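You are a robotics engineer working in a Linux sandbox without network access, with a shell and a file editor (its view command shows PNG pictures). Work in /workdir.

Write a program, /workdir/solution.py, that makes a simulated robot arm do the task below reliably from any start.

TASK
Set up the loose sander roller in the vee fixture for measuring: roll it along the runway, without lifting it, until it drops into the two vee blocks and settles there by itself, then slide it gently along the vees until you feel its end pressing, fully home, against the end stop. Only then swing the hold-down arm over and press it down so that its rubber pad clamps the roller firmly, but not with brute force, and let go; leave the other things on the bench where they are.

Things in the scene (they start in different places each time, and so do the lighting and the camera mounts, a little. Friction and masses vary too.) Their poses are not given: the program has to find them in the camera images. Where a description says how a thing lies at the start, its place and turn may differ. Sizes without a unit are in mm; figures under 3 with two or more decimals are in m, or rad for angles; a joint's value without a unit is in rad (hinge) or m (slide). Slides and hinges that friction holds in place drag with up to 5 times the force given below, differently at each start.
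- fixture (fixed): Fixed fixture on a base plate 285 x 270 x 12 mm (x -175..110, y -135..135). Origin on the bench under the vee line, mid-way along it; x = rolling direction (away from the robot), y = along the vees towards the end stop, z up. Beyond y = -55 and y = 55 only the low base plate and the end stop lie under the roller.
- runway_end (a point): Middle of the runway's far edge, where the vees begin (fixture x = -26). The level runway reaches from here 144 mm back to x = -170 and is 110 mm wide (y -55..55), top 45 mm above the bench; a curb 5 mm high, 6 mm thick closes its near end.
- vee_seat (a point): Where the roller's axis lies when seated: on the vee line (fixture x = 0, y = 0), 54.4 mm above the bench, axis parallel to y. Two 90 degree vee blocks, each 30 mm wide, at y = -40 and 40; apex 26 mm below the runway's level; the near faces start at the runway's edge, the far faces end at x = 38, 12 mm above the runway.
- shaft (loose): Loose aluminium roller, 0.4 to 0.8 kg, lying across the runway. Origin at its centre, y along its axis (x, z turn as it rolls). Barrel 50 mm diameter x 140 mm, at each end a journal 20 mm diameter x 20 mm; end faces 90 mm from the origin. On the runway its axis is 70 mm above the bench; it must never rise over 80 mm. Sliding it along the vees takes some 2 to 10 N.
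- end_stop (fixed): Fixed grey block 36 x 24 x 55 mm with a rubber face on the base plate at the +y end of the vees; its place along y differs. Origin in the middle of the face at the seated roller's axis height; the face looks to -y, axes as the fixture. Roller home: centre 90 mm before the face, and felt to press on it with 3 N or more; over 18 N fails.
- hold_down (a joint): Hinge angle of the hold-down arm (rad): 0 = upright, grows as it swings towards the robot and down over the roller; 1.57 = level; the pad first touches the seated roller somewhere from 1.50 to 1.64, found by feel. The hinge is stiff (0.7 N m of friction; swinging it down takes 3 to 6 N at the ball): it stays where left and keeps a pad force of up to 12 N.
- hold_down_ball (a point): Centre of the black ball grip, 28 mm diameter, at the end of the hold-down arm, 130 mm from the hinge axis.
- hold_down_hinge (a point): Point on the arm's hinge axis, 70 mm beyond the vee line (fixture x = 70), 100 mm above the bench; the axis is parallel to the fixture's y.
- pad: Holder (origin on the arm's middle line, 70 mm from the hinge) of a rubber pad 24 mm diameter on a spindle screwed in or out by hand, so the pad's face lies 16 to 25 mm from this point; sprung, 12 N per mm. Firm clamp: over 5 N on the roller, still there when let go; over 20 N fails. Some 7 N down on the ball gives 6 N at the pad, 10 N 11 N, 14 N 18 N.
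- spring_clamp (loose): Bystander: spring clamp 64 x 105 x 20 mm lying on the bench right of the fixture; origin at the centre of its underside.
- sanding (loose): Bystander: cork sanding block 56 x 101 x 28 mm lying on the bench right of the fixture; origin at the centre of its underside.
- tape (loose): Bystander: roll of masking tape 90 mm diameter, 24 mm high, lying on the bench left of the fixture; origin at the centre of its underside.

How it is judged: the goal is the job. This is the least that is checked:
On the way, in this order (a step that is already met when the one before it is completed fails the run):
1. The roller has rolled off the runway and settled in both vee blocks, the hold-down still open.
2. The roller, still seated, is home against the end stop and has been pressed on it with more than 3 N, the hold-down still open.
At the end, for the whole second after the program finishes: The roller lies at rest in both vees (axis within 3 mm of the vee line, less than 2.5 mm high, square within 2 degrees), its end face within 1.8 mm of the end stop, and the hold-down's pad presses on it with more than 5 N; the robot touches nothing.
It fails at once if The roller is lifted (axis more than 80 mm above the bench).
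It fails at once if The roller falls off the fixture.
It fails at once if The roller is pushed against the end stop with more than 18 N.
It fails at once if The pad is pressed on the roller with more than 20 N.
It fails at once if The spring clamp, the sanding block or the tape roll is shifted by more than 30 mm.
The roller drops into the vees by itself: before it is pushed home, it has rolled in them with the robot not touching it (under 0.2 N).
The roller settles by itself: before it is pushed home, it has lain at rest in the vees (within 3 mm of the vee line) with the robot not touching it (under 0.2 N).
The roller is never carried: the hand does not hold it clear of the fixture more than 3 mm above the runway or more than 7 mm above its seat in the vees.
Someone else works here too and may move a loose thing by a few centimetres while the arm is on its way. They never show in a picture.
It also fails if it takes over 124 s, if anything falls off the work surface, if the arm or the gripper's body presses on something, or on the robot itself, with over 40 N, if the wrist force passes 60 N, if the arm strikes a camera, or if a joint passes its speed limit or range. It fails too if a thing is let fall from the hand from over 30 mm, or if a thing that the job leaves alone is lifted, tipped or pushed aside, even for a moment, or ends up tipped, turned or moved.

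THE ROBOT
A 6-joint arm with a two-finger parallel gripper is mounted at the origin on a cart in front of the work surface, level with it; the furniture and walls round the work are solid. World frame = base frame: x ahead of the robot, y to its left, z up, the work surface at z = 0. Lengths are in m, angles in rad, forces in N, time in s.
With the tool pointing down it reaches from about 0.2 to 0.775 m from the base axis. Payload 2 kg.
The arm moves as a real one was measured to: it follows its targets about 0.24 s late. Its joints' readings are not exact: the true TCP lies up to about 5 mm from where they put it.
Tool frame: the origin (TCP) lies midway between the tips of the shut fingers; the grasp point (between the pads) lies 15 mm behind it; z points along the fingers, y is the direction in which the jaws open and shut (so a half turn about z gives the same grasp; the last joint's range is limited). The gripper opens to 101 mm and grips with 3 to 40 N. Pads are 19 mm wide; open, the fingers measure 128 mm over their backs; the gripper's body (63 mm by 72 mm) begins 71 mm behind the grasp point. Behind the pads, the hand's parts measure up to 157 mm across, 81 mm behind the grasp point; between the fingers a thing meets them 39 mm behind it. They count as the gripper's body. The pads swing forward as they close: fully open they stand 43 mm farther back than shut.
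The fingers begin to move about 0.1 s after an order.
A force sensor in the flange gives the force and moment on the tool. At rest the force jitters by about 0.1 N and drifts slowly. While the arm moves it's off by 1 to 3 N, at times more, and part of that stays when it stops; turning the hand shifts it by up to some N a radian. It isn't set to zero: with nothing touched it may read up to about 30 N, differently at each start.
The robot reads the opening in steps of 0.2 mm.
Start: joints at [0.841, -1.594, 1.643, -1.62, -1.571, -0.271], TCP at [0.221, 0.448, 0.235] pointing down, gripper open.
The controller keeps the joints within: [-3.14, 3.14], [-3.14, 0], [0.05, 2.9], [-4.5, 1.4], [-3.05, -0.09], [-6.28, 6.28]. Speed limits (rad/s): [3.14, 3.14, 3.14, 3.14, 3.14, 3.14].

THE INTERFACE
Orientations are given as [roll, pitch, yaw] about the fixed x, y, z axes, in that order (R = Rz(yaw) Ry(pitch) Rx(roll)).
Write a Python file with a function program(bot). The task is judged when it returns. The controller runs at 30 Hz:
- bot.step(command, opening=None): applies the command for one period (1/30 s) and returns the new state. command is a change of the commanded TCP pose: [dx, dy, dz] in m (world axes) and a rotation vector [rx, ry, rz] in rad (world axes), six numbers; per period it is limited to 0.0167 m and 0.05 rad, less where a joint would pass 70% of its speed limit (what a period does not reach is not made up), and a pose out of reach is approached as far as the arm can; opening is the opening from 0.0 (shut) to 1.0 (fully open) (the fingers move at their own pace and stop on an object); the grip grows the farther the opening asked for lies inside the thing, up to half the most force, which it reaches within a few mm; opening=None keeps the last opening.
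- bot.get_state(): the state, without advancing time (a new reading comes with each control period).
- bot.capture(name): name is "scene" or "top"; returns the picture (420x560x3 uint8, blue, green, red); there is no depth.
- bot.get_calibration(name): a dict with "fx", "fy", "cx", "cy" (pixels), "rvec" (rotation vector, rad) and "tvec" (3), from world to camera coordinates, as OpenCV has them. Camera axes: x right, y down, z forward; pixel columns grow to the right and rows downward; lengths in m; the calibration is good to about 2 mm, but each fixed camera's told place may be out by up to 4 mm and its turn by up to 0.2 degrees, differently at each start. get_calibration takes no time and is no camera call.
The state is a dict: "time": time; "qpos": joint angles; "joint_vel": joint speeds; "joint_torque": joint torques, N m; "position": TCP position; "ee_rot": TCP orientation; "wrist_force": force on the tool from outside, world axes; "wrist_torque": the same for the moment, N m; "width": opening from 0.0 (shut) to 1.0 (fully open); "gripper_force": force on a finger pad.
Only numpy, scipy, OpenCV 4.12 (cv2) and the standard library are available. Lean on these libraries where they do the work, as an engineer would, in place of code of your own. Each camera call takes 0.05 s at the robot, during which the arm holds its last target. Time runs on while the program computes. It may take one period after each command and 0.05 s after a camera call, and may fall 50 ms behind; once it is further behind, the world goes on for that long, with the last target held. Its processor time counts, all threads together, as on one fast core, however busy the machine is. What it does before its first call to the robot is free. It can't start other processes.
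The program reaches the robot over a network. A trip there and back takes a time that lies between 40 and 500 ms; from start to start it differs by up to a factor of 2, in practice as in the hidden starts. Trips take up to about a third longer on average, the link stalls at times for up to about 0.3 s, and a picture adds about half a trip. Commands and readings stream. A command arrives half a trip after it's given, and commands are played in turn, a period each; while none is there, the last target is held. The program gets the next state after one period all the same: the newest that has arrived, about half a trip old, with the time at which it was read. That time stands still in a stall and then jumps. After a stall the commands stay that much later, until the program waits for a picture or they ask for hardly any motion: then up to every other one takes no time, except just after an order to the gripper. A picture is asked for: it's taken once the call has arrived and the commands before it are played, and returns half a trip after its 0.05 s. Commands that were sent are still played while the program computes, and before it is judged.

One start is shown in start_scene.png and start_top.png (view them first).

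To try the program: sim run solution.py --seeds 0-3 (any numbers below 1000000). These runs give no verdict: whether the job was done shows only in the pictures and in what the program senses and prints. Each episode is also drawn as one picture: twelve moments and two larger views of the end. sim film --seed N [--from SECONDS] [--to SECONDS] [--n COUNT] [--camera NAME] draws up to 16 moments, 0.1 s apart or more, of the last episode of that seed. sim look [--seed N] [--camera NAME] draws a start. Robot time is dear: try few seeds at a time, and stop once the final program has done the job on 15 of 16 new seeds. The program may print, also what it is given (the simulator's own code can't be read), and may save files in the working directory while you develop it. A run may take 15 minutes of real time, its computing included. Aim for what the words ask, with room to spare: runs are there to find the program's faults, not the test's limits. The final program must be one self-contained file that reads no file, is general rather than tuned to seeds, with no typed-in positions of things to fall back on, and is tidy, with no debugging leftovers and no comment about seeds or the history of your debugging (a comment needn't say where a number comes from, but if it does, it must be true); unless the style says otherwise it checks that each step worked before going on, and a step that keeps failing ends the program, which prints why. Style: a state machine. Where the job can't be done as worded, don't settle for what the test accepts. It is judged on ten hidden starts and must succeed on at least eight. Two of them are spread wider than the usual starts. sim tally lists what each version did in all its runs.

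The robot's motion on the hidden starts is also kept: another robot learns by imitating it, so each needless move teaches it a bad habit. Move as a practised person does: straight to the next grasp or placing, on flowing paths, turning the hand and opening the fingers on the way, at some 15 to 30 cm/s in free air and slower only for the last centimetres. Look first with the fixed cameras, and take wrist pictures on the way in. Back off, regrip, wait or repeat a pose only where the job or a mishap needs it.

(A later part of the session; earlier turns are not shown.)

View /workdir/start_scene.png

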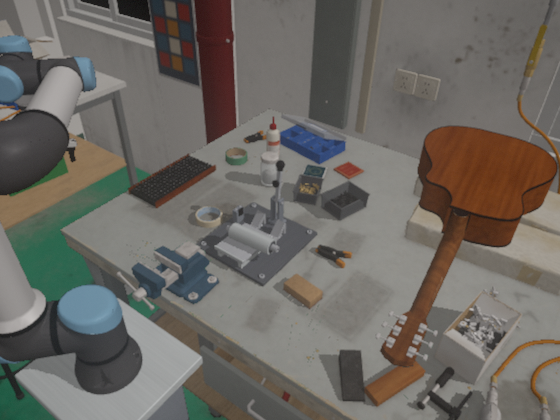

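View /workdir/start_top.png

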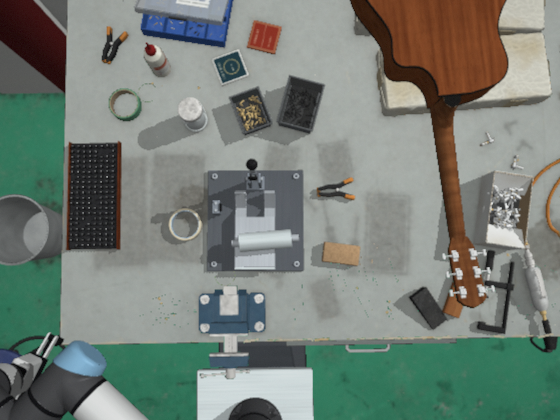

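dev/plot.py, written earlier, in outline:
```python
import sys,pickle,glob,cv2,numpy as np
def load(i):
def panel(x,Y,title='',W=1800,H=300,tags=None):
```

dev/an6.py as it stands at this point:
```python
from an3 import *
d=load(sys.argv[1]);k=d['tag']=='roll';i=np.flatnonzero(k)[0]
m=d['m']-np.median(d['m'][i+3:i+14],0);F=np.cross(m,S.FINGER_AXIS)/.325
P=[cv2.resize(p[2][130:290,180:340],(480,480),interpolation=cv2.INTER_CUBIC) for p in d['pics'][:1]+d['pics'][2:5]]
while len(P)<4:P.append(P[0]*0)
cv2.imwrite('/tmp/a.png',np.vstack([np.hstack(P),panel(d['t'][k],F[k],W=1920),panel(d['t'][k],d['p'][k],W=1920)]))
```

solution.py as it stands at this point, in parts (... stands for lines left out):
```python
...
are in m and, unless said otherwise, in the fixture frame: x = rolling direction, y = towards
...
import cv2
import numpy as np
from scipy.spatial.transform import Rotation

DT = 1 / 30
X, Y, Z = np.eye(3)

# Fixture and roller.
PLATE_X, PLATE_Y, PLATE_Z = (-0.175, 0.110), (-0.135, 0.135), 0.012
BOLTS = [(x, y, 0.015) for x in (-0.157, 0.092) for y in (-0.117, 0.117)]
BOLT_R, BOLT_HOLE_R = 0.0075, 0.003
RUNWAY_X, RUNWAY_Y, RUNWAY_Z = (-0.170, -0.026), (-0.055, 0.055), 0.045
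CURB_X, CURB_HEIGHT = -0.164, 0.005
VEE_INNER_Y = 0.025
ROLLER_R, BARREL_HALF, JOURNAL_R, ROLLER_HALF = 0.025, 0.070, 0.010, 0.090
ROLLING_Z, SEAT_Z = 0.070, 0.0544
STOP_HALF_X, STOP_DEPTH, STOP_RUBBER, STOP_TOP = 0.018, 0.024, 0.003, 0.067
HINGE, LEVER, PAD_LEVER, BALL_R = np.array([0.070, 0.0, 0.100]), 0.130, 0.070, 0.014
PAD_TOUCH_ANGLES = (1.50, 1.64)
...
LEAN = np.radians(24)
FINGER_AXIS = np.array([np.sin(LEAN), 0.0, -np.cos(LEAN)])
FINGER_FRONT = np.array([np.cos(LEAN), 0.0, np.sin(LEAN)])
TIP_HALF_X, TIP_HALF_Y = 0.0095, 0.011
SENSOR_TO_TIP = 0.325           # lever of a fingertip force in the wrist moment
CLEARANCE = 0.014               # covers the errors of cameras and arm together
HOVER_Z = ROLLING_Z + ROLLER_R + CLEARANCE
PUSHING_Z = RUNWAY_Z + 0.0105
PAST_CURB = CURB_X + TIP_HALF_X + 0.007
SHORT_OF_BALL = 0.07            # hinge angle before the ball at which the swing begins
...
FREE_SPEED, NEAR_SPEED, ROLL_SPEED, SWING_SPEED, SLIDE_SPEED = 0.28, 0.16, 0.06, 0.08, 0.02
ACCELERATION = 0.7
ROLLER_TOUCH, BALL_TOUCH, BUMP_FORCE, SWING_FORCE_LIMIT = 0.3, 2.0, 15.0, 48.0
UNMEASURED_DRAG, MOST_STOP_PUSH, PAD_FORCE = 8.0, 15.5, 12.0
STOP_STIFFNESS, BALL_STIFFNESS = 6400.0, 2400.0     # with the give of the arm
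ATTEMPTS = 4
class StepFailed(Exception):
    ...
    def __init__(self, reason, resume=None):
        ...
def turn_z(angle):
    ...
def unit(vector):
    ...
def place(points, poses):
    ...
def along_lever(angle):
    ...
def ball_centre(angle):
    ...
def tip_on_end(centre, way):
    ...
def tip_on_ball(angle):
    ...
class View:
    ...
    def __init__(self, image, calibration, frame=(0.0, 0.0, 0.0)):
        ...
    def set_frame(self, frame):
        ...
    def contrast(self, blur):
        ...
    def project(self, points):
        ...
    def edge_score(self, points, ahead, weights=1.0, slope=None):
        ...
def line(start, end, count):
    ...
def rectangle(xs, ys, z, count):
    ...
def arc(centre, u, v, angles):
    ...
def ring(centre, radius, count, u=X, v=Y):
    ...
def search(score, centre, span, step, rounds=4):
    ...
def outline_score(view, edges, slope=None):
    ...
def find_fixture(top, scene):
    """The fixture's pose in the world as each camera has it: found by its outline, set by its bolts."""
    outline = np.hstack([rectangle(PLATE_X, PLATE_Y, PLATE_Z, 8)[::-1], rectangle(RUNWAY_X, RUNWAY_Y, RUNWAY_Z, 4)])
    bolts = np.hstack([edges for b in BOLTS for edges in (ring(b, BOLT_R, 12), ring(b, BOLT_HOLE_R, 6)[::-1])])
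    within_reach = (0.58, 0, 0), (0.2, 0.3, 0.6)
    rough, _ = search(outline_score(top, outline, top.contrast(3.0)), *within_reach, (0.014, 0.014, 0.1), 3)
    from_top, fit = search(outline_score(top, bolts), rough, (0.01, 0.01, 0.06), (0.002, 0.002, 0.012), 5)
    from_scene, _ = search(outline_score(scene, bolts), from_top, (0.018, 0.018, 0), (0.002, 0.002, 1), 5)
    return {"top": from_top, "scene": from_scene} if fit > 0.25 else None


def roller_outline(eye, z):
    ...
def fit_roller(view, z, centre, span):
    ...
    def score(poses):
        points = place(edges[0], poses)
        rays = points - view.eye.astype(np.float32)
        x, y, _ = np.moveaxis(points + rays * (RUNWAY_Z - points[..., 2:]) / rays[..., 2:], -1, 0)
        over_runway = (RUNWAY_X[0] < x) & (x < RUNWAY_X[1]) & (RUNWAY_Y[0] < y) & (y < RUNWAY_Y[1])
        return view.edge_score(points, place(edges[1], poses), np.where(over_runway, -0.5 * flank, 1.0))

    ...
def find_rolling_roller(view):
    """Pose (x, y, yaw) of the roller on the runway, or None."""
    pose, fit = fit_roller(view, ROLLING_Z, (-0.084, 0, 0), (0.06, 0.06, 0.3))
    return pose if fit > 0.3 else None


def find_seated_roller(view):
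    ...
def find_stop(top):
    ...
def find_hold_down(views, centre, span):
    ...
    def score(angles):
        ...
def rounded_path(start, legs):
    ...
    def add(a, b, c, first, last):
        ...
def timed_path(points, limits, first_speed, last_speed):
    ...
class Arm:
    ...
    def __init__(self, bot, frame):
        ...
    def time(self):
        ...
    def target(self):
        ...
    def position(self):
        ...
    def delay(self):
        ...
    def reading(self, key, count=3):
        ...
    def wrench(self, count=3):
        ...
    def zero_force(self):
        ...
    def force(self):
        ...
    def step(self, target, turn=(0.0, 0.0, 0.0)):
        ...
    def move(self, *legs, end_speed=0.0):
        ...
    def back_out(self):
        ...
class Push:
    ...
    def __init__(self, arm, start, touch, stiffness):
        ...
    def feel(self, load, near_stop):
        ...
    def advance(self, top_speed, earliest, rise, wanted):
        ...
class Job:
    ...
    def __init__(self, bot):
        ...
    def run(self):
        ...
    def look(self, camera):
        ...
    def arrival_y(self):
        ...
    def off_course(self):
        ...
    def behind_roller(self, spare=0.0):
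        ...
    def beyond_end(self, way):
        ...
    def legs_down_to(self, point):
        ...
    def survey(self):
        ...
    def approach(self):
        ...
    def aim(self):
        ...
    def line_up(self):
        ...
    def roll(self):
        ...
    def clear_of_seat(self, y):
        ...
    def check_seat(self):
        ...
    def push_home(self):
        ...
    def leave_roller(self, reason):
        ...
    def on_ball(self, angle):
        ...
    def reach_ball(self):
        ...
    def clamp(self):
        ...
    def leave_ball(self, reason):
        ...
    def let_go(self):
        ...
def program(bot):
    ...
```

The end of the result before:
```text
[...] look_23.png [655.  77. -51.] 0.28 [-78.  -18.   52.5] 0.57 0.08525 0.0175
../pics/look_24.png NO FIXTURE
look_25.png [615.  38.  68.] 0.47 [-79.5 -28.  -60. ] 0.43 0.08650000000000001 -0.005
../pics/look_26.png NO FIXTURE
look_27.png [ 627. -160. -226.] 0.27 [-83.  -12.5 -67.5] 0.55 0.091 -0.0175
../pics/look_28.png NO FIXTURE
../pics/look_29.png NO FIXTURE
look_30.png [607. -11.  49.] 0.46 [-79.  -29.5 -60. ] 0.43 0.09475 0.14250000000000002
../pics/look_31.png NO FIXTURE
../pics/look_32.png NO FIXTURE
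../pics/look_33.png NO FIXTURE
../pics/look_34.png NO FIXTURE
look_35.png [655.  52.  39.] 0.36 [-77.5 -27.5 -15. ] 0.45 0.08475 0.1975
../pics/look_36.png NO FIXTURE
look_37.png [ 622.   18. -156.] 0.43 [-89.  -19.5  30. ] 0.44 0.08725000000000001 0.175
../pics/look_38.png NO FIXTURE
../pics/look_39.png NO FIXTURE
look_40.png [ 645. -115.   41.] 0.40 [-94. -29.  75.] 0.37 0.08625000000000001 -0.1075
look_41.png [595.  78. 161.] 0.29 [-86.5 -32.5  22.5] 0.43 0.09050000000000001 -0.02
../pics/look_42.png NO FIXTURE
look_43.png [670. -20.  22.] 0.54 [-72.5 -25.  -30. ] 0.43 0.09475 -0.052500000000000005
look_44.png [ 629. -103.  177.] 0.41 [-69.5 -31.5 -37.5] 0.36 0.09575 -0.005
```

```bash
cd /workdir/dev; cat > an9.py <<'E'
from plot import *
sys.path.insert(0,'/workdir');from solution import *
np.set_printoptions(precision=1,suppress=True)
bolts=np.hstack([e for b in BOLTS for e in (ring(b,BOLT_R,12),ring(b,BOLT_HOLE_R,6)[::-1])])
cal=load(-1)['pics'][0][3];out=[]
for f in sorted(glob.glob('../pics/look_*.png'),key=lambda f:int(f.split('_')[1][:-4]))[1:]:
    im=cv2.imread(f);best=(0,)
    for dz in np.arange(-.06,.061,.01):
        t=View(im,dict(cal,tvec=cal['tvec']+[0,0,dz]));fr=find_fixture(t,t)
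        if fr: 
            b=outline_score(t,bolts)([fr['top']])[0]
            if b>best[0]: best=(b,t,fr,dz)
    if len(best)==1: print(f,'NONE');continue
    b,t,fr,dz=best;t.set_frame(fr['top']);r,s=fit_roller(t,ROLLING_Z,(-.084,0,0),(.06,.06,.3))
    print(f[8:],'dz %.2f'%dz,(fr['top']*1e3).round(),'%.2f'%b,r*1e3,'%.2f'%s,find_stop(t),find_hold_down([t],0,.5))
E
python3 an9.py
cat > an10.py <<'E'
from plot import *
sys.path.insert(0,'/workdir');from solution import *
np.set_printoptions(precision=1,suppress=True,linewidth=220)
seen={}
for i in range(len(glob.glob('../data/run_*'))):
    P=load(i)['pics'];seen[P[0][3]['tvec'][0]]=P
rings=lambda r,z,n=12:np.hstack([ring((b[0],b[1],z),r,n) for b in BOLTS])
plate=np.hstack([line((-.175,.135,.012),(.11,.135,.012),12),line((.11,.135,.012),(.11,-.135,.012),12),line((.11,-.135,0),(-.175,-.135,0),12),line((-.175,-.135,0),(-.175,.135,0),12)])
M={'cur':np.hstack([e for b in BOLTS for e in (ring(b,BOLT_R,12),ring(b,BOLT_HOLE_R,6)[::-1])]),'ring7.5':rings(.0075,.015),'ring8.5':rings(.0085,.014),'plate':plate,'both':np.hstack([rings(.0085,.014),plate]),'runway':rectangle(RUNWAY_X,RUNWAY_Y,RUNWAY_Z,10)}
R={k:[] for k in M}
for P in seen.values():
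    t,s=View(*P[0][2:]),View(*P[1][2:]);fr=find_fixture(t,s)
    g=np.stack(np.meshgrid(np.arange(-36,37)*5e-4,np.arange(-36,37)*5e-4,[0]),-1).reshape(-1,3)+fr['top']
    for k,e in M.items():
        sc=outline_score(s,e)(g);b=g[sc.argmax()];far=np.linalg.norm((g-b)[:,:2],axis=1)>.005
        R[k].append([*(b-fr['top'])[:2]*1e3,sc.max()*100,sc[far].max()*100])
for k in M: print(k);print(np.array(R[k]).T, np.mean(R[k],0))
E
python3 an10.py
```

```text
look_2.png dz 0.04 [ 609.  -38. -167.] 0.58 [-108.5  -33.     7.5] 0.47 0.0965 -0.0825
look_3.png dz 0.05 [ 596.  -58. -146.] 0.54 [-76.5 -30.   60. ] 0.40 0.08650000000000001 -0.02
look_4.png dz 0.02 [ 567. -128. -228.] 0.66 [-104.   -15.   -22.5] 0.52 0.10075 0.0
look_5.png dz 0.05 [ 668.   93. -189.] 0.66 [-105.5  -18.5  -97.5] 0.56 0.08775000000000001 0.04
look_6.png dz 0.02 [ 609.  -66. -109.] 0.60 [-111.5  -16.   -37.5] 0.53 0.10025 0.185
look_7.png dz 0.02 [606. -53. 138.] 0.64 [-78.  -28.   37.5] 0.42 0.09475 -0.1675
look_8.png dz 0.02 [ 662.    0. -206.] 0.61 [-96.  -27.   52.5] 0.44 0.08775000000000001 0.135
look_9.png dz 0.04 [ 647. -163.  -89.] 0.64 [-76. -34. -60.] 0.40 0.08625000000000001 0.0975
look_10.png dz 0.01 [ 627. -194.  -65.] 0.64 [-87.5 -22.  -45. ] 0.43 0.09175 0.09
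look_11.png dz 0.05 [ 626.  -19. -190.] 0.61 [-86.  -25.5 -30. ] 0.46 0.09475 0.1
look_12.png dz 0.05 [ 657.   67. -187.] 0.58 [-88.5 -30.5  82.5] 0.42 0.09525 0.01
look_13.png dz 0.04 [604. -77.  -1.] 0.59 [-72. -24.  15.] 0.36 0.08650000000000001 -0.035
look_14.png dz 0.05 [ 587.  -66. -218.] 0.55 [-106.  -16.  -45.] 0.49 0.10125 0.08
look_15.png dz 0.05 [ 602. -123. -132.] 0.56 [-82.  -25.  -37.5] 0.38 0.09975 -0.005
look_16.png dz 0.04 [ 620. -233.  165.] 0.62 [-108.   -38.5  -30. ] 0.33 0.099 0.0375
look_17.png dz 0.05 [689. -18. -27.] 0.56 [-82.5 -17.  -75. ] 0.49 0.08900000000000001 0.2125
look_18.png dz 0.02 [ 618.  -40. -130.] 0.62 [-81.  -35.5  45. ] 0.39 0.08650000000000001 -0.0875
look_19.png dz 0.04 [599.  27.  30.] 0.62 [-110.  -34.  -30.] 0.38 0.09725 -0.1825
look_20.png dz 0.04 [608.  20. -31.] 0.65 [-88.5 -37.   30. ] 0.46 0.094 -0.0775
look_21.png dz 0.04 [639.  21.  84.] 0.63 [-109.5  -37.5  -45. ] 0.42 0.09825 0.1625
look_22.png dz 0.04 [665. -69. 138.] 0.60 [-77.5 -32.   15. ] 0.42 0.08750000000000001 0.1975
look_23.png dz 0.03 [656.  82. -50.] 0.62 [-79.  -19.5  45. ] 0.55 0.08525 -0.0025
look_24.png dz 0.04 [609. -91.   1.] 0.56 [-99.  -15.  -37.5] 0.51 0.0955 0.14
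look_25.png dz 0.02 [615.  40.  68.] 0.66 [-80.  -32.  -67.5] 0.42 0.08825000000000001 -0.027499999999999997
look_26.png dz 0.05 [618. -12.  24.] 0.54 [-106.   -34.    37.5] 0.39 0.09875 0.1975
look_27.png dz 0.04 [ 629. -158. -220.] 0.68 [-85.  -16.  -67.5] 0.51 0.08975000000000001 -0.055
look_28.png dz 0.06 [608.  58. -80.] 0.60 [-80.5 -38.   52.5] 0.46 0.09025000000000001 -0.10500000000000001
look_29.png dz 0.05 [657. -40. -26.] 0.61 [-97.5 -16.5 -30. ] 0.52 0.08875000000000001 0.07
look_30.png dz 0.02 [606. -11.  50.] 0.60 [-79.5 -29.5 -60. ] 0.42 0.0965 0.13
look_31.png dz 0.03 [ 655. -119.  -14.] 0.61 [-68.5 -32.5 -15. ] 0.34 0.09775 0.17250000000000001
look_32.png dz 0.04 [ 605. -106.   83.] 0.58 [-97. -18.  15.] 0.43 0.09000000000000001 -0.13
look_33.png dz 0.05 [ 629.   68. -205.] 0.59 [-91.  -22.    7.5] 0.45 0.09275 0.0775
look_34.png dz 0.03 [ 646.  -42. -118.] 0.56 [-81.5 -16.5  37.5] 0.43 0.09075 0.1475
look_35.png dz 0.02 [656.  52.  38.] 0.60 [-78.5 -27.  -22.5] 0.44 0.08750000000000001 0.1875
look_36.png dz 0.05 [599. 101.  64.] 0.61 [-101.   -31.5   90. ] 0.46 0.0975 -0.0325
look_37.png dz 0.02 [ 622.   20. -156.] 0.57 [-90.  -19.5  30. ] 0.41 0.08850000000000001 0.165
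look_38.png dz 0.05 [639. 100.  66.] 0.55 [-78.  -38.5  45. ] 0.35 0.095 -0.125
look_39.png dz 0.05 [655.  45. -78.] 0.59 [-78.  -15.   52.5] 0.57 0.0975 -0.03
look_40.png dz 0.02 [ 645. -115.   42.] 0.58 [-94.5 -29.5  60. ] 0.36 0.08725000000000001 -0.1225
look_41.png dz 0.03 [594.  79. 161.] 0.63 [-87.  -30.5  22.5] 0.43 0.09525 -0.05
look_42.png dz 0.06 [ 599.  -27. -177.] 0.64 [-83.  -29.   82.5] 0.43 0.08625000000000001 0.07
look_43.png dz 0.01 [670. -20.  22.] 0.64 [-73.  -25.5 -30. ] 0.42 0.0955 -0.06
look_44.png dz 0.02 [ 629. -103.  177.] 0.57 [-69. -32. -45.] 0.35 0.09775 -0.0225
cur
[[ 7.  -2.   2.  -3.   2.   0.5 -5.   4.   7.5  5.5  1.  -2.  -3.   0.5]
 [-2.   2.   5.   6.   2.   2.  -2.5  6.5  3.   3.5  1.5  5.5 -7.5  2.5]
 [21.5 28.8 22.6 20.7 25.1 20.2 21.7 31.1 26.4 26.9 35.6 30.9 24.3 30. ]
 [17.3 22.4 18.5 19.9 23.5 16.1 18.7 25.4 24.4 21.4 25.4 25.6 23.8 22.1]] [ 1.1  2.  26.1 21.8]
ring7.5
[[ 5.5 -3.5  0.  -7.   0.5 -1.5 -4.5  2.   6.5  3.  -1.  -4.  -1.  -1.5]
 [-4.   0.5  3.5  3.5  0.5  1.  -1.5  5.   2.5  2.   0.   3.5 -6.   0.5]
 [43.7 50.8 42.6 47.2 51.2 41.  44.5 58.6 57.2 49.1 61.7 56.1 51.1 53.2]
 [31.2 36.9 31.6 32.  36.4 28.  31.5 43.  44.4 38.4 45.8 42.2 38.  41.5]] [-0.5  0.8 50.6 37.2]
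ring8.5
[[ 7.  -3.   1.  -5.5  1.  -1.  -3.5  3.   7.   4.   0.  -3.  -0.5 -0.5]
 [-3.   1.   4.   4.   1.   1.5 -1.   5.5  3.   2.5  0.5  4.5 -5.5  1. ]
 [42.7 51.7 42.6 44.1 51.  40.  43.7 58.7 56.9 49.4 62.7 56.9 50.9 52. ]
 [31.1 35.  33.3 30.1 38.5 31.8 32.2 44.  45.7 38.1 44.1 42.7 40.  40.6]] [ 0.4  1.4 50.2 37.6]
plate
[[ 5.  -4.5  0.  -6.5  0.  -2.  -5.5  1.   6.   3.5 -2.5 -4.5 -1.5 -3. ]
 [-4.  -0.5  3.   2.5  1.5  2.  -0.5  5.   1.5  2.   0.   3.5 -3.5  1. ]
 [62.2 63.1 71.1 64.6 70.8 60.1 60.6 70.3 69.6 64.  55.7 70.  62.  62. ]
 [57.9 53.8 64.4 56.5 63.5 55.5 55.6 61.8 64.2 55.1 49.7 65.5 57.3 54.4]] [-1.   1.  64.7 58.2]
both
[[ 6.5 -3.5  0.5 -6.   1.  -1.  -4.   2.5  6.5  4.  -0.5 -3.5 -0.5 -1.5]
 [-3.5  0.5  3.5  3.5  1.   1.5 -1.   5.5  2.5  2.   0.5  4.  -5.   1. ]
 [51.8 56.8 56.6 53.8 60.7 49.9 51.9 64.2 62.9 56.7 58.4 63.2 56.  56.6]
 [43.9 44.5 47.  42.3 49.1 41.6 41.4 53.2 53.6 46.4 46.8 51.6 45.8 46.4]] [ 0.   1.1 57.1 46.7]
runway
[[ 3.  -4.5 -1.  -6.5  0.  -1.5 -2.   1.5  4.   4.5  0.  -0.5 -1.  -3. ]
 [-3.   0.5  4.5  1.5  1.   3.5 -1.   3.5  3.5  2.5 -1.   5.  -3.5  0. ]
 [49.6 56.  50.5 57.  57.5 58.5 59.6 54.6 55.1 47.8 58.9 46.  61.9 58.7]
 [46.1 50.5 46.3 54.9 52.3 52.7 52.9 50.7 51.1 43.  54.1 43.  55.8 52.3]] [-0.5  1.2 55.1 50.4]
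```

```bash
cd /workdir/dev; cat > an11.py <<'E'
from plot import *
sys.path.insert(0,'/workdir');import solution as S;from solution import *
np.set_printoptions(precision=1,suppress=True,linewidth=220)
seen={}
for i in range(len(glob.glob('../data/run_*'))):
    P=load(i)['pics'];seen[P[0][3]['tvec'][0]]=P
if len(sys.argv)>1:
  for ins in(.018,.019,.02,.021):
    b=np.hstack([e for x in(-.175+ins,.11-ins) for y in(-.135+ins,.135-ins) for e in (ring((x,y,.015),BOLT_R,12),ring((x,y,.015),BOLT_HOLE_R,6)[::-1])]);o=[]
    for P in seen.values():
        t=View(*P[0][2:]);fr=find_fixture(t,t);o.append(search(outline_score(t,b),fr['top'],(.002,.002,.01),(.001,.001,.005))[1])
    print(ins,np.mean(o))
T=[]
for P in seen.values():
    t=View(*P[0][2:]);fr=find_fixture(t,View(*P[1][2:]));t.set_frame(fr['top']);r=find_rolling_roller(t)
    c=t.project(np.array([r[0],-.025,.07])).astype(int)-[44,22]
    im=cv2.resize(P[0][2][c[1]:c[1]+44,c[0]:c[0]+88],None,fx=7,fy=7,interpolation=cv2.INTER_CUBIC)
    for p in (t.project(place(roller_outline(t.eye-[r[0],r[1],0],ROLLING_Z)[0][0],[r])[0])-c+.5)*7-.5: cv2.circle(im,tuple(np.round(p).astype(int).tolist()),1,(0,0,255),-1)
    cv2.putText(im,str(r*1e3),(5,15),0,.5,(0,255,255));T.append(im)
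while len(T)%3:T.append(T[0]*0)
cv2.imwrite('/tmp/a.png',np.vstack([np.hstack(T[i:i+3]) for i in range(0,len(T),3)]))
E
python3 an11.py 1
```

View /tmp/a.png

```text
0.018 0.5116916724613735
0.019 0.619902274438313
0.02 0.595713564327785
0.021 0.4307710528373718
```

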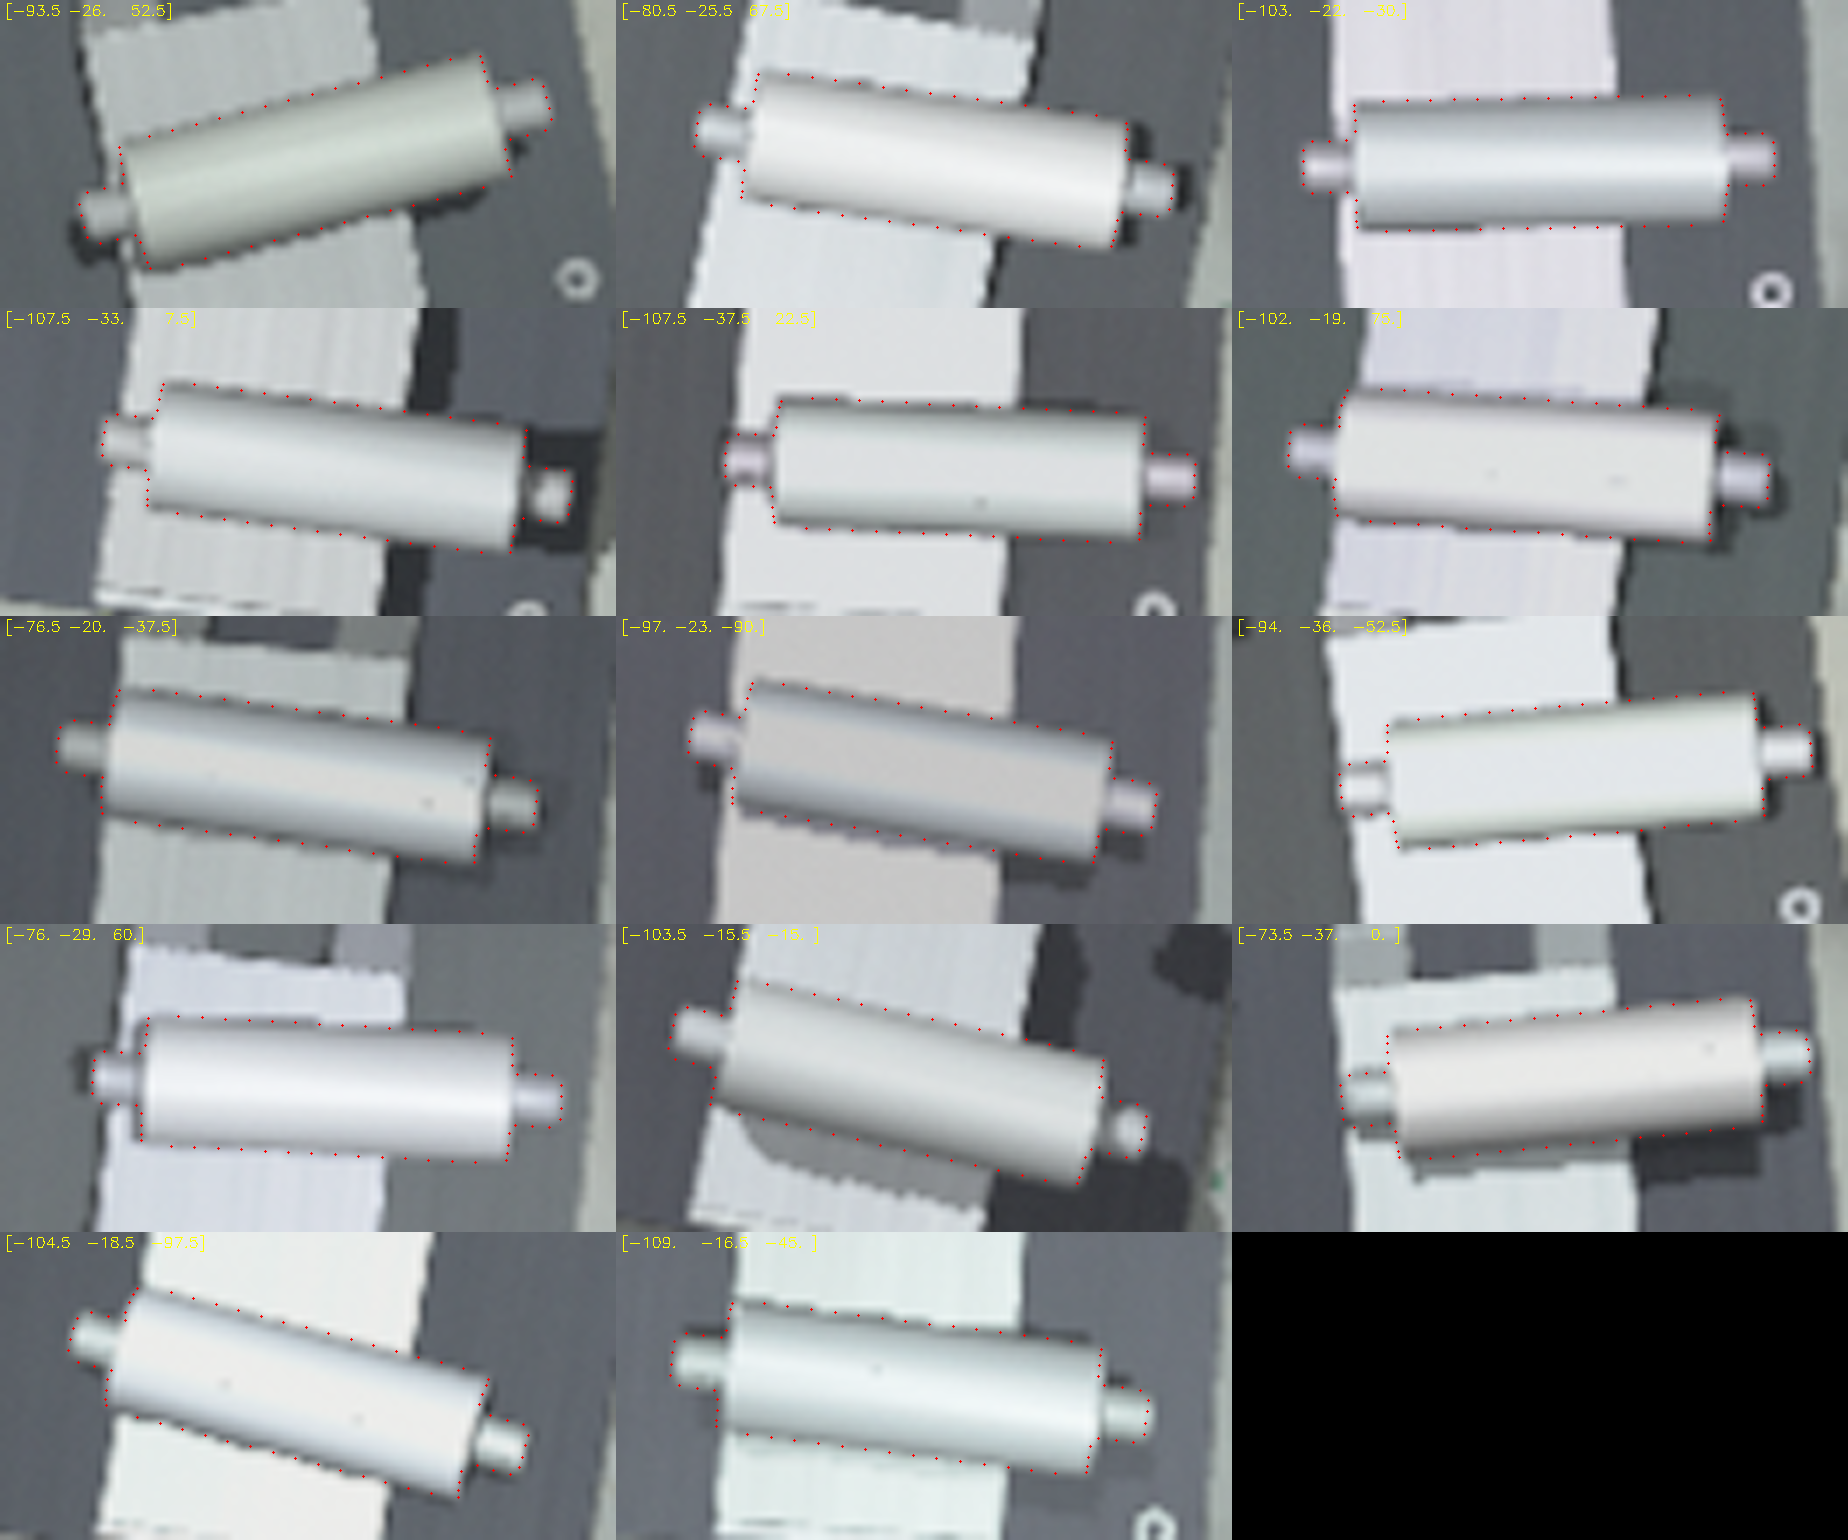

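```bash
cd /workdir; python3 - <<'E'
s=open('solution.py').read()
def rep(a,b):
    global s
    assert s.count(a)==1,a
    s=s.replace(a,b)
rep("for x in (-0.157, 0.092) for y in (-0.117, 0.117)]","for x in (-0.1555, 0.0905) for y in (-0.1155, 0.1155)]")
rep("""    bolts = np.hstack([edges for b in BOLTS for edges in (ring(b, BOLT_R, 12), ring(b, BOLT_HOLE_R, 6)[::-1])])
""","""    heads = np.hstack([ring(bolt, BOLT_R, 12) for bolt in BOLTS])
    bolts = np.hstack([heads] + [ring(bolt, BOLT_HOLE_R, 6)[::-1] for bolt in BOLTS])
""")
rep("search(outline_score(scene, bolts), from_top,","search(outline_score(scene, heads), from_top,")
rep("""        return view.edge_score(points, place(edges[1], poses), np.where(over_runway, -0.5 * flank, 1.0))
""","""        # The sides of the runway and of the vee blocks would pass for the roller's ends.
        clear_end = np.abs(y) > RUNWAY_Y[1] + 0.004
        weights = np.where(flank, np.where(over_runway, -0.5, 1.0), 1.5 * clear_end)
        return view.edge_score(points, place(edges[1], poses), weights)
""")
rep("return pose if fit > 0.3 else None","return pose if fit > 0.27 else None")
open('solution.py','w').write(s)
E
cd dev; python3 an9.py | cut -c1-90; cat > an12.py <<'E'
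from plot import *
sys.path.insert(0,'/workdir');from solution import *
np.set_printoptions(precision=1,suppress=True,linewidth=220)
for i in range(1,len(glob.glob('../data/run_*'))):
    P=load(i)['pics'];fr=find_fixture(View(*P[0][2:]),View(*P[1][2:]));v=[View(p[2],p[3],fr[p[0]]) for p in P]
    d=load(i);k=np.flatnonzero(d['tag']=='push_home')
    if not len(k): print('fallen',[fit_roller(x,SEAT_Z,(0,-.02,0),(0,.04,0))[1] for x in v[3:]],[fit_roller(x,ROLLING_Z,(-.084,0,0),(.06,.06,.3))[1] for x in v[3:]]);continue
    j=[n for n,p in enumerate(P) if p[1]==k[0]][0]
    r,s=fit_roller(v[2],ROLLING_Z,(-.084,0,0),(.06,.06,.3));y,s2=fit_roller(v[j],SEAT_Z,(0,-.02,0),(0,.04,0));e,s3=fit_roller(v[-1],SEAT_Z,(0,-.02,0),(0,.04,0));st=find_stop(v[0])
    print('%.4f'%P[0][3]['tvec'][0],(fr['scene']-fr['top'])[:2]*1e3,r*1e3,'%.2f seat %.1f %.2f gap %.1f false %.2f end %.1f %.2f'%(s,y[1]*1e3,s2,(st-.09-y[1])*1e3,fit_roller(v[2],SEAT_Z,(0,-.02,0),(0,.04,0))[1],(st-.09-e[1])*1e3,s3))
E
python3 an12.py; sed -n '/^class Job/,$p' ../solution.py; awk 'length>120' ../solution.py
```

```text
look_2.png dz 0.03 [ 610.  -39. -167.] 0.58 [-108.   -33.     7.5] 0.57 0.09575 -0.0750000
look_3.png dz 0.03 [ 596.  -59. -145.] 0.55 [-76.  -29.5  60. ] 0.48 0.085 -0.0075
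look_4.png dz 0.00 [ 568. -128. -229.] 0.66 [-103.   -16.5  -30. ] 0.56 0.099 0.015
look_5.png dz 0.03 [ 667.   90. -189.] 0.66 [-104.   -17.   -97.5] 0.65 0.0862500000000000
look_6.png dz 0.00 [ 610.  -66. -109.] 0.61 [-110.5  -14.   -52.5] 0.55 0.0985 0.195
look_7.png dz 0.00 [607. -53. 138.] 0.65 [-77.5 -27.   37.5] 0.53 0.09325 -0.1475
look_8.png dz 0.00 [ 661.   -1. -205.] 0.61 [-95.  -26.5  52.5] 0.52 0.08625000000000001 0
look_9.png dz 0.03 [ 647. -163.  -89.] 0.64 [-75.5 -35.  -52.5] 0.41 0.0855 0.102500000000
look_10.png dz -0.01 [ 627. -193.  -66.] 0.64 [-87. -22. -45.] 0.52 0.09025000000000001 0.
look_11.png dz 0.03 [ 626.  -20. -190.] 0.62 [-85.5 -25.5 -37.5] 0.56 0.09325 0.1125
look_12.png dz 0.03 [ 657.   65. -188.] 0.58 [-87.5 -30.5  82.5] 0.51 0.09375 0.025
look_13.png dz 0.02 [604. -77.   0.] 0.60 [-71. -23.  15.] 0.46 0.0855 -0.0225
look_14.png dz 0.03 [ 588.  -66. -219.] 0.56 [-105.   -14.5  -60. ] 0.53 0.09925 0.0925
look_15.png dz 0.03 [ 602. -123. -132.] 0.57 [-81.5 -25.  -30. ] 0.47 0.0985 0.01
look_16.png dz 0.02 [ 620. -231.  165.] 0.62 [-106.5  -36.5  -37.5] 0.39 0.09775 0.05
look_17.png dz 0.03 [688. -19. -26.] 0.56 [-81.5 -18.  -82.5] 0.53 0.08725000000000001 0.2
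look_18.png dz 0.00 [ 619.  -40. -130.] 0.62 [-76.  -33.  -22.5] 0.49 0.08475 -0.07
look_19.png dz 0.02 [600.  25.  30.] 0.63 [-108.5  -31.   -37.5] 0.48 0.0955 -0.165
look_20.png dz 0.02 [608.  19. -31.] 0.65 [-88.  -34.5  37.5] 0.52 0.09275 -0.0625
look_21.png dz 0.02 [639.  20.  82.] 0.63 [-108.5  -37.   -45. ] 0.46 0.0965 0.17500000000
look_22.png dz 0.03 [665. -70. 139.] 0.61 [-77.5 -31.5   7.5] 0.51 0.08700000000000001 0.2
look_23.png dz 0.01 [655.  80. -50.] 0.62 [-78.  -21.   52.5] 0.58 0.08375 0.01
look_24.png dz 0.02 [609. -91.   0.] 0.56 [-98. -16. -45.] 0.51 0.09425 0.1525
look_25.png dz 0.00 [615.  38.  68.] 0.66 [-79. -30. -60.] 0.52 0.08650000000000001 -0.01
look_26.png dz 0.04 [618. -12.  24.] 0.55 [-105.   -32.5   30. ] 0.48 0.09775 0.2025
look_27.png dz 0.02 [ 629. -157. -220.] 0.68 [-84.5 -17.  -67.5] 0.57 0.08850000000000001 
look_28.png dz 0.04 [608.  56. -80.] 0.61 [-80.  -35.   52.5] 0.53 0.08875000000000001 -0.
look_29.png dz 0.03 [657. -41. -27.] 0.61 [-96.5 -17.5 -30. ] 0.54 0.08750000000000001 0.0
look_30.png dz 0.00 [607. -12.  50.] 0.60 [-79.5 -29.  -60. ] 0.51 0.095 0.145000000000000
look_31.png dz 0.01 [ 655. -119.  -14.] 0.60 [-74.  -30.5  75. ] 0.41 0.09625 0.1825
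look_32.png dz 0.02 [ 605. -106.   84.] 0.59 [-96.5 -18.   15. ] 0.53 0.08850000000000001 
look_33.png dz 0.03 [ 630.   66. -205.] 0.59 [-90.  -22.    7.5] 0.52 0.09125 0.0875
look_34.png dz 0.02 [ 646.  -43. -118.] 0.56 [-81.5 -19.5  45. ] 0.49 0.09025000000000001 
look_35.png dz 0.01 [656.  51.  38.] 0.61 [-78.  -26.5 -15. ] 0.54 0.08725000000000001 0.1
look_36.png dz 0.04 [599. 100.  64.] 0.61 [-100.5  -31.    90. ] 0.56 0.09675 -0.025
look_37.png dz 0.00 [ 622.   18. -156.] 0.57 [-89.  -21.   22.5] 0.48 0.08725000000000001 
look_38.png dz 0.03 [639.  98.  66.] 0.55 [-75.5 -36.   15. ] 0.39 0.0935 -0.1075
look_39.png dz 0.03 [654.  44. -78.] 0.60 [-77.5 -14.5  52.5] 0.70 0.0955 -0.015
look_40.png dz 0.00 [ 645. -115.   41.] 0.58 [-94.  -29.5  60. ] 0.46 0.08600000000000001 
look_41.png dz 0.01 [594.  77. 161.] 0.63 [-86.  -30.5  22.5] 0.52 0.0935 -0.0349999999999
look_42.png dz 0.04 [ 599.  -28. -177.] 0.65 [-82.5 -27.5  82.5] 0.55 0.08475 0.0825
look_43.png dz 0.00 [670. -21.  22.] 0.65 [-72.5 -25.  -30. ] 0.53 0.09475 -0.052500000000
look_44.png dz 0.00 [ 629. -103.  177.] 0.57 [-69.5 -30.5 -37.5] 0.43 0.096 -0.0075
-0.0661 [-2.6  0.5] [-80.  -26.   67.5] 0.57 seat -22.5 0.53 gap 31.0 false -0.03 end 0.5 0.36
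-0.0736 [ 4.9 -3.8] [-93.  -26.   52.5] 0.51 seat -21.5 0.50 gap 21.3 false -0.02 end -0.7 0.59
-0.0674 [0.5 4. ] [-103.  -22.  -30.] 0.53 seat -15.5 0.43 gap 17.0 false -0.06 end 1.0 0.43
-0.0592 [-6.8  3.2] [-107.5  -33.5    7.5] 0.57 seat -28.0 0.50 gap 33.2 false 0.05 end 0.3 0.34
-0.0688 [1.2 1.4] [-107.5  -35.    30. ] 0.50 seat -33.0 0.45 gap 32.0 false -0.04 end 2.0 0.37
-0.0684 [-1.   0.6] [-102.  -19.   75.] 0.62 seat -13.5 0.64 gap 11.8 false -0.04 end -1.2 0.38
-0.0933 [-4.5 -1.1] [-76.5 -20.5 -45. ] 0.55 seat -24.5 0.47 gap 31.0 false -0.05 end 0.5 0.35
-0.0979 [2.6 5.5] [-97. -23. -90.] 0.52 seat -29.0 0.48 gap 33.0 false -0.04 end 1.0 0.43
fallen [0.14385282670262547, 0.07693699097948718, 0.03324790454701399] [0.29147571176898557, 0.23779226111963395, 0.24289519299678716]
-0.0827 [3.8 2.1] [-75.5 -29.   60. ] 0.47 seat -25.5 0.47 gap 21.3 false -0.04 end 1.3 0.41
-0.0797 [-0.6  0.4] [-104.  -17.  -30.] 0.56 seat -22.0 0.61 gap 30.5 false 0.01 end 2.5 0.46
-0.0657 [-3.9  4.1] [-73.  -37.    7.5] 0.42 seat -36.0 0.55 gap 43.8 false -0.05 end 43.8 0.55
-0.0981 [-0.8 -5.3] [-104.   -17.   -97.5] 0.64 seat -26.5 0.51 gap 22.8 false -0.03 end 0.3 0.40
-0.0579 [-1.4  0.9] [-109.  -18.  -45.] 0.52 seat -24.0 0.45 gap 32.3 false -0.04 end -0.7 0.40
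-0.0709 [6.4 2.5] [-94.  -33.5 -60. ] 0.55 seat -28.0 0.55 gap 27.8 false -0.03 end -0.2 0.63
-0.0657 [-3.9  4.1] [-73.5 -37.    7.5] 0.46 seat -12.5 0.66 gap 20.3 false -0.05 end -1.2 0.61
-0.0688 [1.2 1.4] [-107.   -34.5   37.5] 0.51 seat -21.0 0.44 gap 20.0 false -0.04 end 2.0 0.38
-0.0684 [-1.   0.6] [-102.  -19.   75.] 0.62 seat -14.5 0.59 gap 12.8 false -0.03 end -1.2 0.37
class Job:
    """The state machine: each state is a method that returns the name of the next."""

    def __init__(self, bot):
        self.bot = bot
        self.frames = self.arm = self.roller = self.seated_y = self.stop_y = self.angle = None
        self.y_error = 0.0      # where the hand felt the end stop, less where the cameras saw it

    def run(self):
        state, visits = "survey", {}
        while state != "done":
            visits[state] = visits.get(state, 0) + 1
            try:
                if visits[state] > ATTEMPTS:
                    raise StepFailed(f"no success in {ATTEMPTS} attempts")
                state = getattr(self, state)()
            except StepFailed as failure:
                if failure.resume is None:
                    print(f"Stopped at '{state}': {failure}")
                    return
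                print(f"'{state}' failed: {failure}")
                state = failure.resume
        print("Done: the roller is seated, home and clamped.")

    def look(self, camera):
        frame = self.frames[camera] if self.frames else (0.0, 0.0, 0.0)
        return View(self.bot.capture(camera), self.bot.get_calibration(camera), frame)

    def arrival_y(self):
        """Where along the vees the roller will drop in, rolling the way it points."""
        x, y, yaw = self.roller
        return y + (RUNWAY_X[1] - x) * np.tan(yaw)

    def off_course(self):
        """The lengthwise shift the roller needs: none if it will land well on both vees, clear of the stop."""
        least, most = VEE_INNER_Y + 0.015 - BARREL_HALF, self.stop_y - ROLLER_HALF - 0.007
        return 0.0 if least < self.arrival_y() < most else (least + most) / 2 - self.arrival_y()

    def behind_roller(self, spare=0.0):
        x = self.roller[0] - ROLLER_R - TIP_HALF_X - CLEARANCE - spare
        return np.array([x, self.roller[1], PUSHING_Z + (CURB_HEIGHT if x < PAST_CURB else 0.0)])

    def beyond_end(self, way):
        x, y, yaw = self.roller
        skew = ROLLER_HALF * np.sin(yaw) * np.cross(way, Z)
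        return tip_on_end((x, y, ROLLING_Z), way) + skew - CLEARANCE * way

    def legs_down_to(self, point):
        """Legs that pass over the roller and come down on a point beside it."""
        here, legs = self.arm.target, []
        if np.linalg.norm((point - here)[:2]) > 0.005:
            if here[2] < HOVER_Z - 0.001:
                legs.append(((*here[:2], HOVER_Z), NEAR_SPEED, 0.015))
            legs.append(((*point[:2], HOVER_Z), NEAR_SPEED, 0.015))
        return legs + [(point, NEAR_SPEED, 0.007)]

    def survey(self):
        """Find the fixture, and on it the roller, the end stop and the hold-down."""
        self.frames = None
        top, scene = self.look("top"), self.look("scene")
        self.frames = find_fixture(top, scene)
        if self.frames is None:
            raise StepFailed("the fixture is not to be seen", "survey")
        # Parts are measured against the fixture in the same picture, so the camera's error drops out.
        top.set_frame(self.frames["top"])
        scene.set_frame(self.frames["scene"])
        self.roller, self.stop_y = find_rolling_roller(top), find_stop(top)
        self.angle = find_hold_down([top, scene], 0.0, 0.5)
        for name, found in (("roller", self.roller), ("end stop", self.stop_y), ("open hold-down", self.angle)):
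            if found is None:
                raise StepFailed(f"the {name} is not to be seen", "survey")
        self.arm = Arm(self.bot, 0.65 * self.frames["top"] + 0.35 * self.frames["scene"])
        return "approach"

    def approach(self):
        """Come in above the place from which the roller is first pushed."""
        shift = self.off_course()
        x, y, _ = self.beyond_end(np.sign(shift) * Y) if shift else self.behind_roller()
        height = np.clip(self.arm.target[2], HOVER_Z, HOVER_Z + 0.1)
        self.arm.move(((x, y, height), FREE_SPEED, 0.2), ((x, y, HOVER_Z), FREE_SPEED, 0))
        return "aim"

    def aim(self):
        """Look at the roller again just before touching it: it may have been moved."""
        roller = find_rolling_roller(self.look("top"))
        if roller is None:
            raise StepFailed("the roller is not to be seen on the runway", "aim")
        self.roller = roller
        self.arm.zero_force()
        return "line_up" if self.off_course() else "roll"

    def line_up(self):
        """Nudge the roller lengthwise onto a safe course, and go round its end to behind it."""
        shift = self.off_course()
        way = np.sign(shift) * Y
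        start = self.beyond_end(way)
        end = start + (CLEARANCE + abs(shift)) * way
        self.arm.move(*self.legs_down_to(start), (end, 1.5 * SLIDE_SPEED, 0))
        self.roller = self.roller + shift * Y
        behind, off = self.behind_roller(0.004), end - 0.008 * way
        self.arm.move((off, NEAR_SPEED, 0.005), ((behind[0], *off[1:]), NEAR_SPEED, 0.025), (behind, NEAR_SPEED, 0))
        return "aim"

    def roll(self):
        """Roll the roller over the runway's edge, stopping short of its seat, and head for its end."""
        arm, y, start = self.arm, self.arrival_y(), self.behind_roller()
        end = np.array([RUNWAY_X[1] - 0.021, y, PUSHING_Z])
        in_place = arm.target[2] < ROLLING_Z and arm.target[0] < start[0] + CLEARANCE / 2
        legs = [] if in_place else self.legs_down_to(start)
        if start[0] < PAST_CURB:
            legs.append(((PAST_CURB + 0.004, *start[1:]), ROLL_SPEED / 2, 0.004))
        # The roller is met slowly and then taken up to speed, so that it is not knocked askew.
        under_way = min(max(start[0] + 0.032, PAST_CURB + 0.016), end[0] - 0.005)
        legs.append(((under_way, start[1], PUSHING_Z), ROLL_SPEED / 2, 0.014))
        arm.move(*legs, (end, ROLL_SPEED, 0.003), (self.clear_of_seat(y), NEAR_SPEED, 0))
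        return "check_seat"

    def clear_of_seat(self, y):
        """A place near the end of the roller seated at y from which the top camera sees all of it."""
        return tip_on_end((0, y, SEAT_Z), Y) + [-0.053, -CLEARANCE - 0.005, 0.014]

    def check_seat(self):
        """See that the roller has settled in the vees, and where along them."""
        top = self.look("top")
        self.seated_y = find_seated_roller(top)
        if self.seated_y is not None:
            return "push_home"
        roller = find_rolling_roller(top)
        if roller is None:
            raise StepFailed("the roller is neither in the vees nor on the runway", "check_seat")
        self.roller = roller
        self.arm.move(((*self.arm.target[:2], HOVER_Z), NEAR_SPEED, 0))
        raise StepFailed("the roller is still on the runway", "approach")

    def push_home(self):
        """Slide the roller by its end until the end stop is felt on top of the drag in the vees."""
        arm = self.arm
        gap = self.stop_y - ROLLER_HALF - self.seated_y
        x, end_y, z = tip_on_end((0, self.seated_y, SEAT_Z), Y)
        free_y = end_y - CLEARANCE
        outside = np.array([arm.target[0], free_y - 0.005, arm.target[2]])
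        legs = [(outside, NEAR_SPEED, 0.005)] if arm.target[1] > free_y else []
        arm.move(*legs, ((x, free_y - 0.005, z), NEAR_SPEED, 0.005), ((x, free_y + 0.002, z), 2 * SLIDE_SPEED, 0),
                 end_speed=SLIDE_SPEED)
        arm.zero_force()
        push = Push(arm, arm.target[1], ROLLER_TOUCH, STOP_STIFFNESS)
        slack, touched_y = 0.0035, None
        while True:
            # The stop is expected one seen gap after the last place where the hand was still free.
            earliest = free_y + gap - slack
            push.feel(-arm.force()[1], push.acting > earliest)
            if push.touched_at is None:
                free_y = max(free_y, arm.position[1])
            elif touched_y is None:
                touched_y = arm.position[1]
            # At rest the drag may pass to the stop, so the more drag, the less is added to it.
            drag = UNMEASURED_DRAG if push.drag is None else push.drag
            wanted = max(min(9.0 - 0.35 * drag, MOST_STOP_PUSH - drag), 4.0)
            if push.load - drag > 0.9 * wanted:
                break
            if touched_y is None and free_y > end_y + CLEARANCE:
                self.leave_roller("the roller was not felt")
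            if touched_y is not None and arm.position[1] > touched_y + gap + 0.01:
                self.leave_roller("the end stop was not felt")
            arm.step(np.array([x, push.advance(SLIDE_SPEED, earliest, push.load - drag, wanted), z]))
        travel = arm.position[1] - free_y
        if travel < gap - 0.006:
            self.leave_roller(f"the roller stuck {1000 * (gap - travel):.0f} mm short of the end stop")
        self.y_error = arm.position[1] - (end_y + gap)
        print(f"Home after {1000 * travel:.1f} mm (gap seen: {1000 * gap:.1f} mm): "
              f"drag {drag:.1f} N, {push.load - drag:.1f} N more on the stop")
        return "reach_ball"

    def leave_roller(self, reason):
        """Take the hand off the roller's end, to where the roller can be seen again."""
        clear, (x, _, z) = self.clear_of_seat(self.seated_y), self.arm.target
        self.arm.move(((x, clear[1], z), NEAR_SPEED, 0.005), (clear, NEAR_SPEED, 0))
        raise StepFailed(reason, "check_seat")

    def on_ball(self, angle):
        return tip_on_ball(angle) + 0.7 * self.y_error * Y

    def reach_ball(self):
        """Come off the roller's end and round the hold-down's side to behind its ball."""
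        arm = self.arm
        facing = max(self.angle, LEAN)
        back = np.array([np.cos(facing), 0.0, np.sin(facing)])
        behind = self.on_ball(self.angle) + (CLEARANCE + 0.008) * back
        off = arm.target - 0.012 * Y
        arm.move((off, NEAR_SPEED, 0.007), (off + 0.05 * Z, FREE_SPEED, 0.04), (behind - 0.09 * Y, FREE_SPEED, 0.05),
                 (behind, FREE_SPEED, 0.014), (self.on_ball(self.angle - SHORT_OF_BALL), 0.05, 0), end_speed=0.04)
        return "clamp"

    def clamp(self):
        """Swing the hold-down over and press until the pad is felt on top of the hinge's drag."""
        arm = self.arm
        arm.zero_force()
        push = Push(arm, LEVER * (self.angle - SHORT_OF_BALL), BALL_TOUCH, BALL_STIFFNESS)
        earliest, latest = LEVER * PAD_TOUCH_ANGLES[0] - 0.003, LEVER * PAD_TOUCH_ANGLES[1] + 0.018
        wanted, give = PAD_FORCE * PAD_LEVER / LEVER, 0.0
        while True:
            force, angle = arm.force(), push.acting / LEVER
            moment = np.cross(arm.position - TIP_HALF_X * FINGER_FRONT - HINGE, force)[1]
            near = push.acting > earliest
            push.feel(moment / LEVER, near)
            rise = push.load - push.drag if near and push.drag is not None else 0.0
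            if rise > 0.9 * wanted:
                break
            if np.linalg.norm(force) > SWING_FORCE_LIMIT:
                self.leave_ball("the hold-down is jammed")
            if push.touched_at is None and angle > self.angle + 0.2:
                self.leave_ball("the ball was not felt")
            if push.acting > latest:
                self.leave_ball("the pad was not felt on the roller")
            # Yield along the lever, so that an error in the hinge's place does not wedge the fingers.
            give = np.clip(give + 1e-4 * (force @ along_lever(angle)) * DT, -0.007, 0.007)
            speed = SWING_SPEED * np.clip(14.0 / (np.linalg.norm(force) + 1.0), 0.4, 1.0)
            if push.place < LEVER * self.angle + 0.006:
                speed = 0.04
            angle = push.advance(speed, earliest, rise, wanted) / LEVER
            arm.step(self.on_ball(angle) + give * along_lever(angle))
        print(f"Clamped at {angle:.2f} rad: drag {push.drag:.1f} N, {rise * LEVER / PAD_LEVER:.1f} N on the pad")
        return "let_go"

    def leave_ball(self, reason):
        """Take the hand off the ball and out to the side, and see where the hold-down stands."""
        arm = self.arm
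        arm.back_out()
        off = arm.target + 0.02 * unit(X + Z)
        arm.move((off, NEAR_SPEED, 0.008), (off - 0.1 * Y, NEAR_SPEED, 0))
        self.angle = find_hold_down([self.look("top")], 0.6, 1.1)
        raise StepFailed(reason, "reach_ball" if self.angle is not None and self.angle < 1.3 else None)

    def let_go(self):
        """Lift off the ball and see that the hold-down has stayed down on a roller that is home."""
        arm = self.arm
        arm.move((arm.target + 0.006 * Z, 0.04, 0.002), (arm.target + 0.07 * Z, FREE_SPEED, 0))
        scene = self.look("scene")
        angle, y = find_hold_down([scene], 0.8, 1.0), find_seated_roller(scene)
        if angle is None or angle < PAD_TOUCH_ANGLES[0] - 0.05:
            raise StepFailed("the hold-down is not seen to be down")
        if y is None or abs(self.stop_y - ROLLER_HALF - y) > 0.005:
            raise StepFailed("the roller is not seen to be home")
        return "done"


def program(bot):
    Job(bot).run()
```

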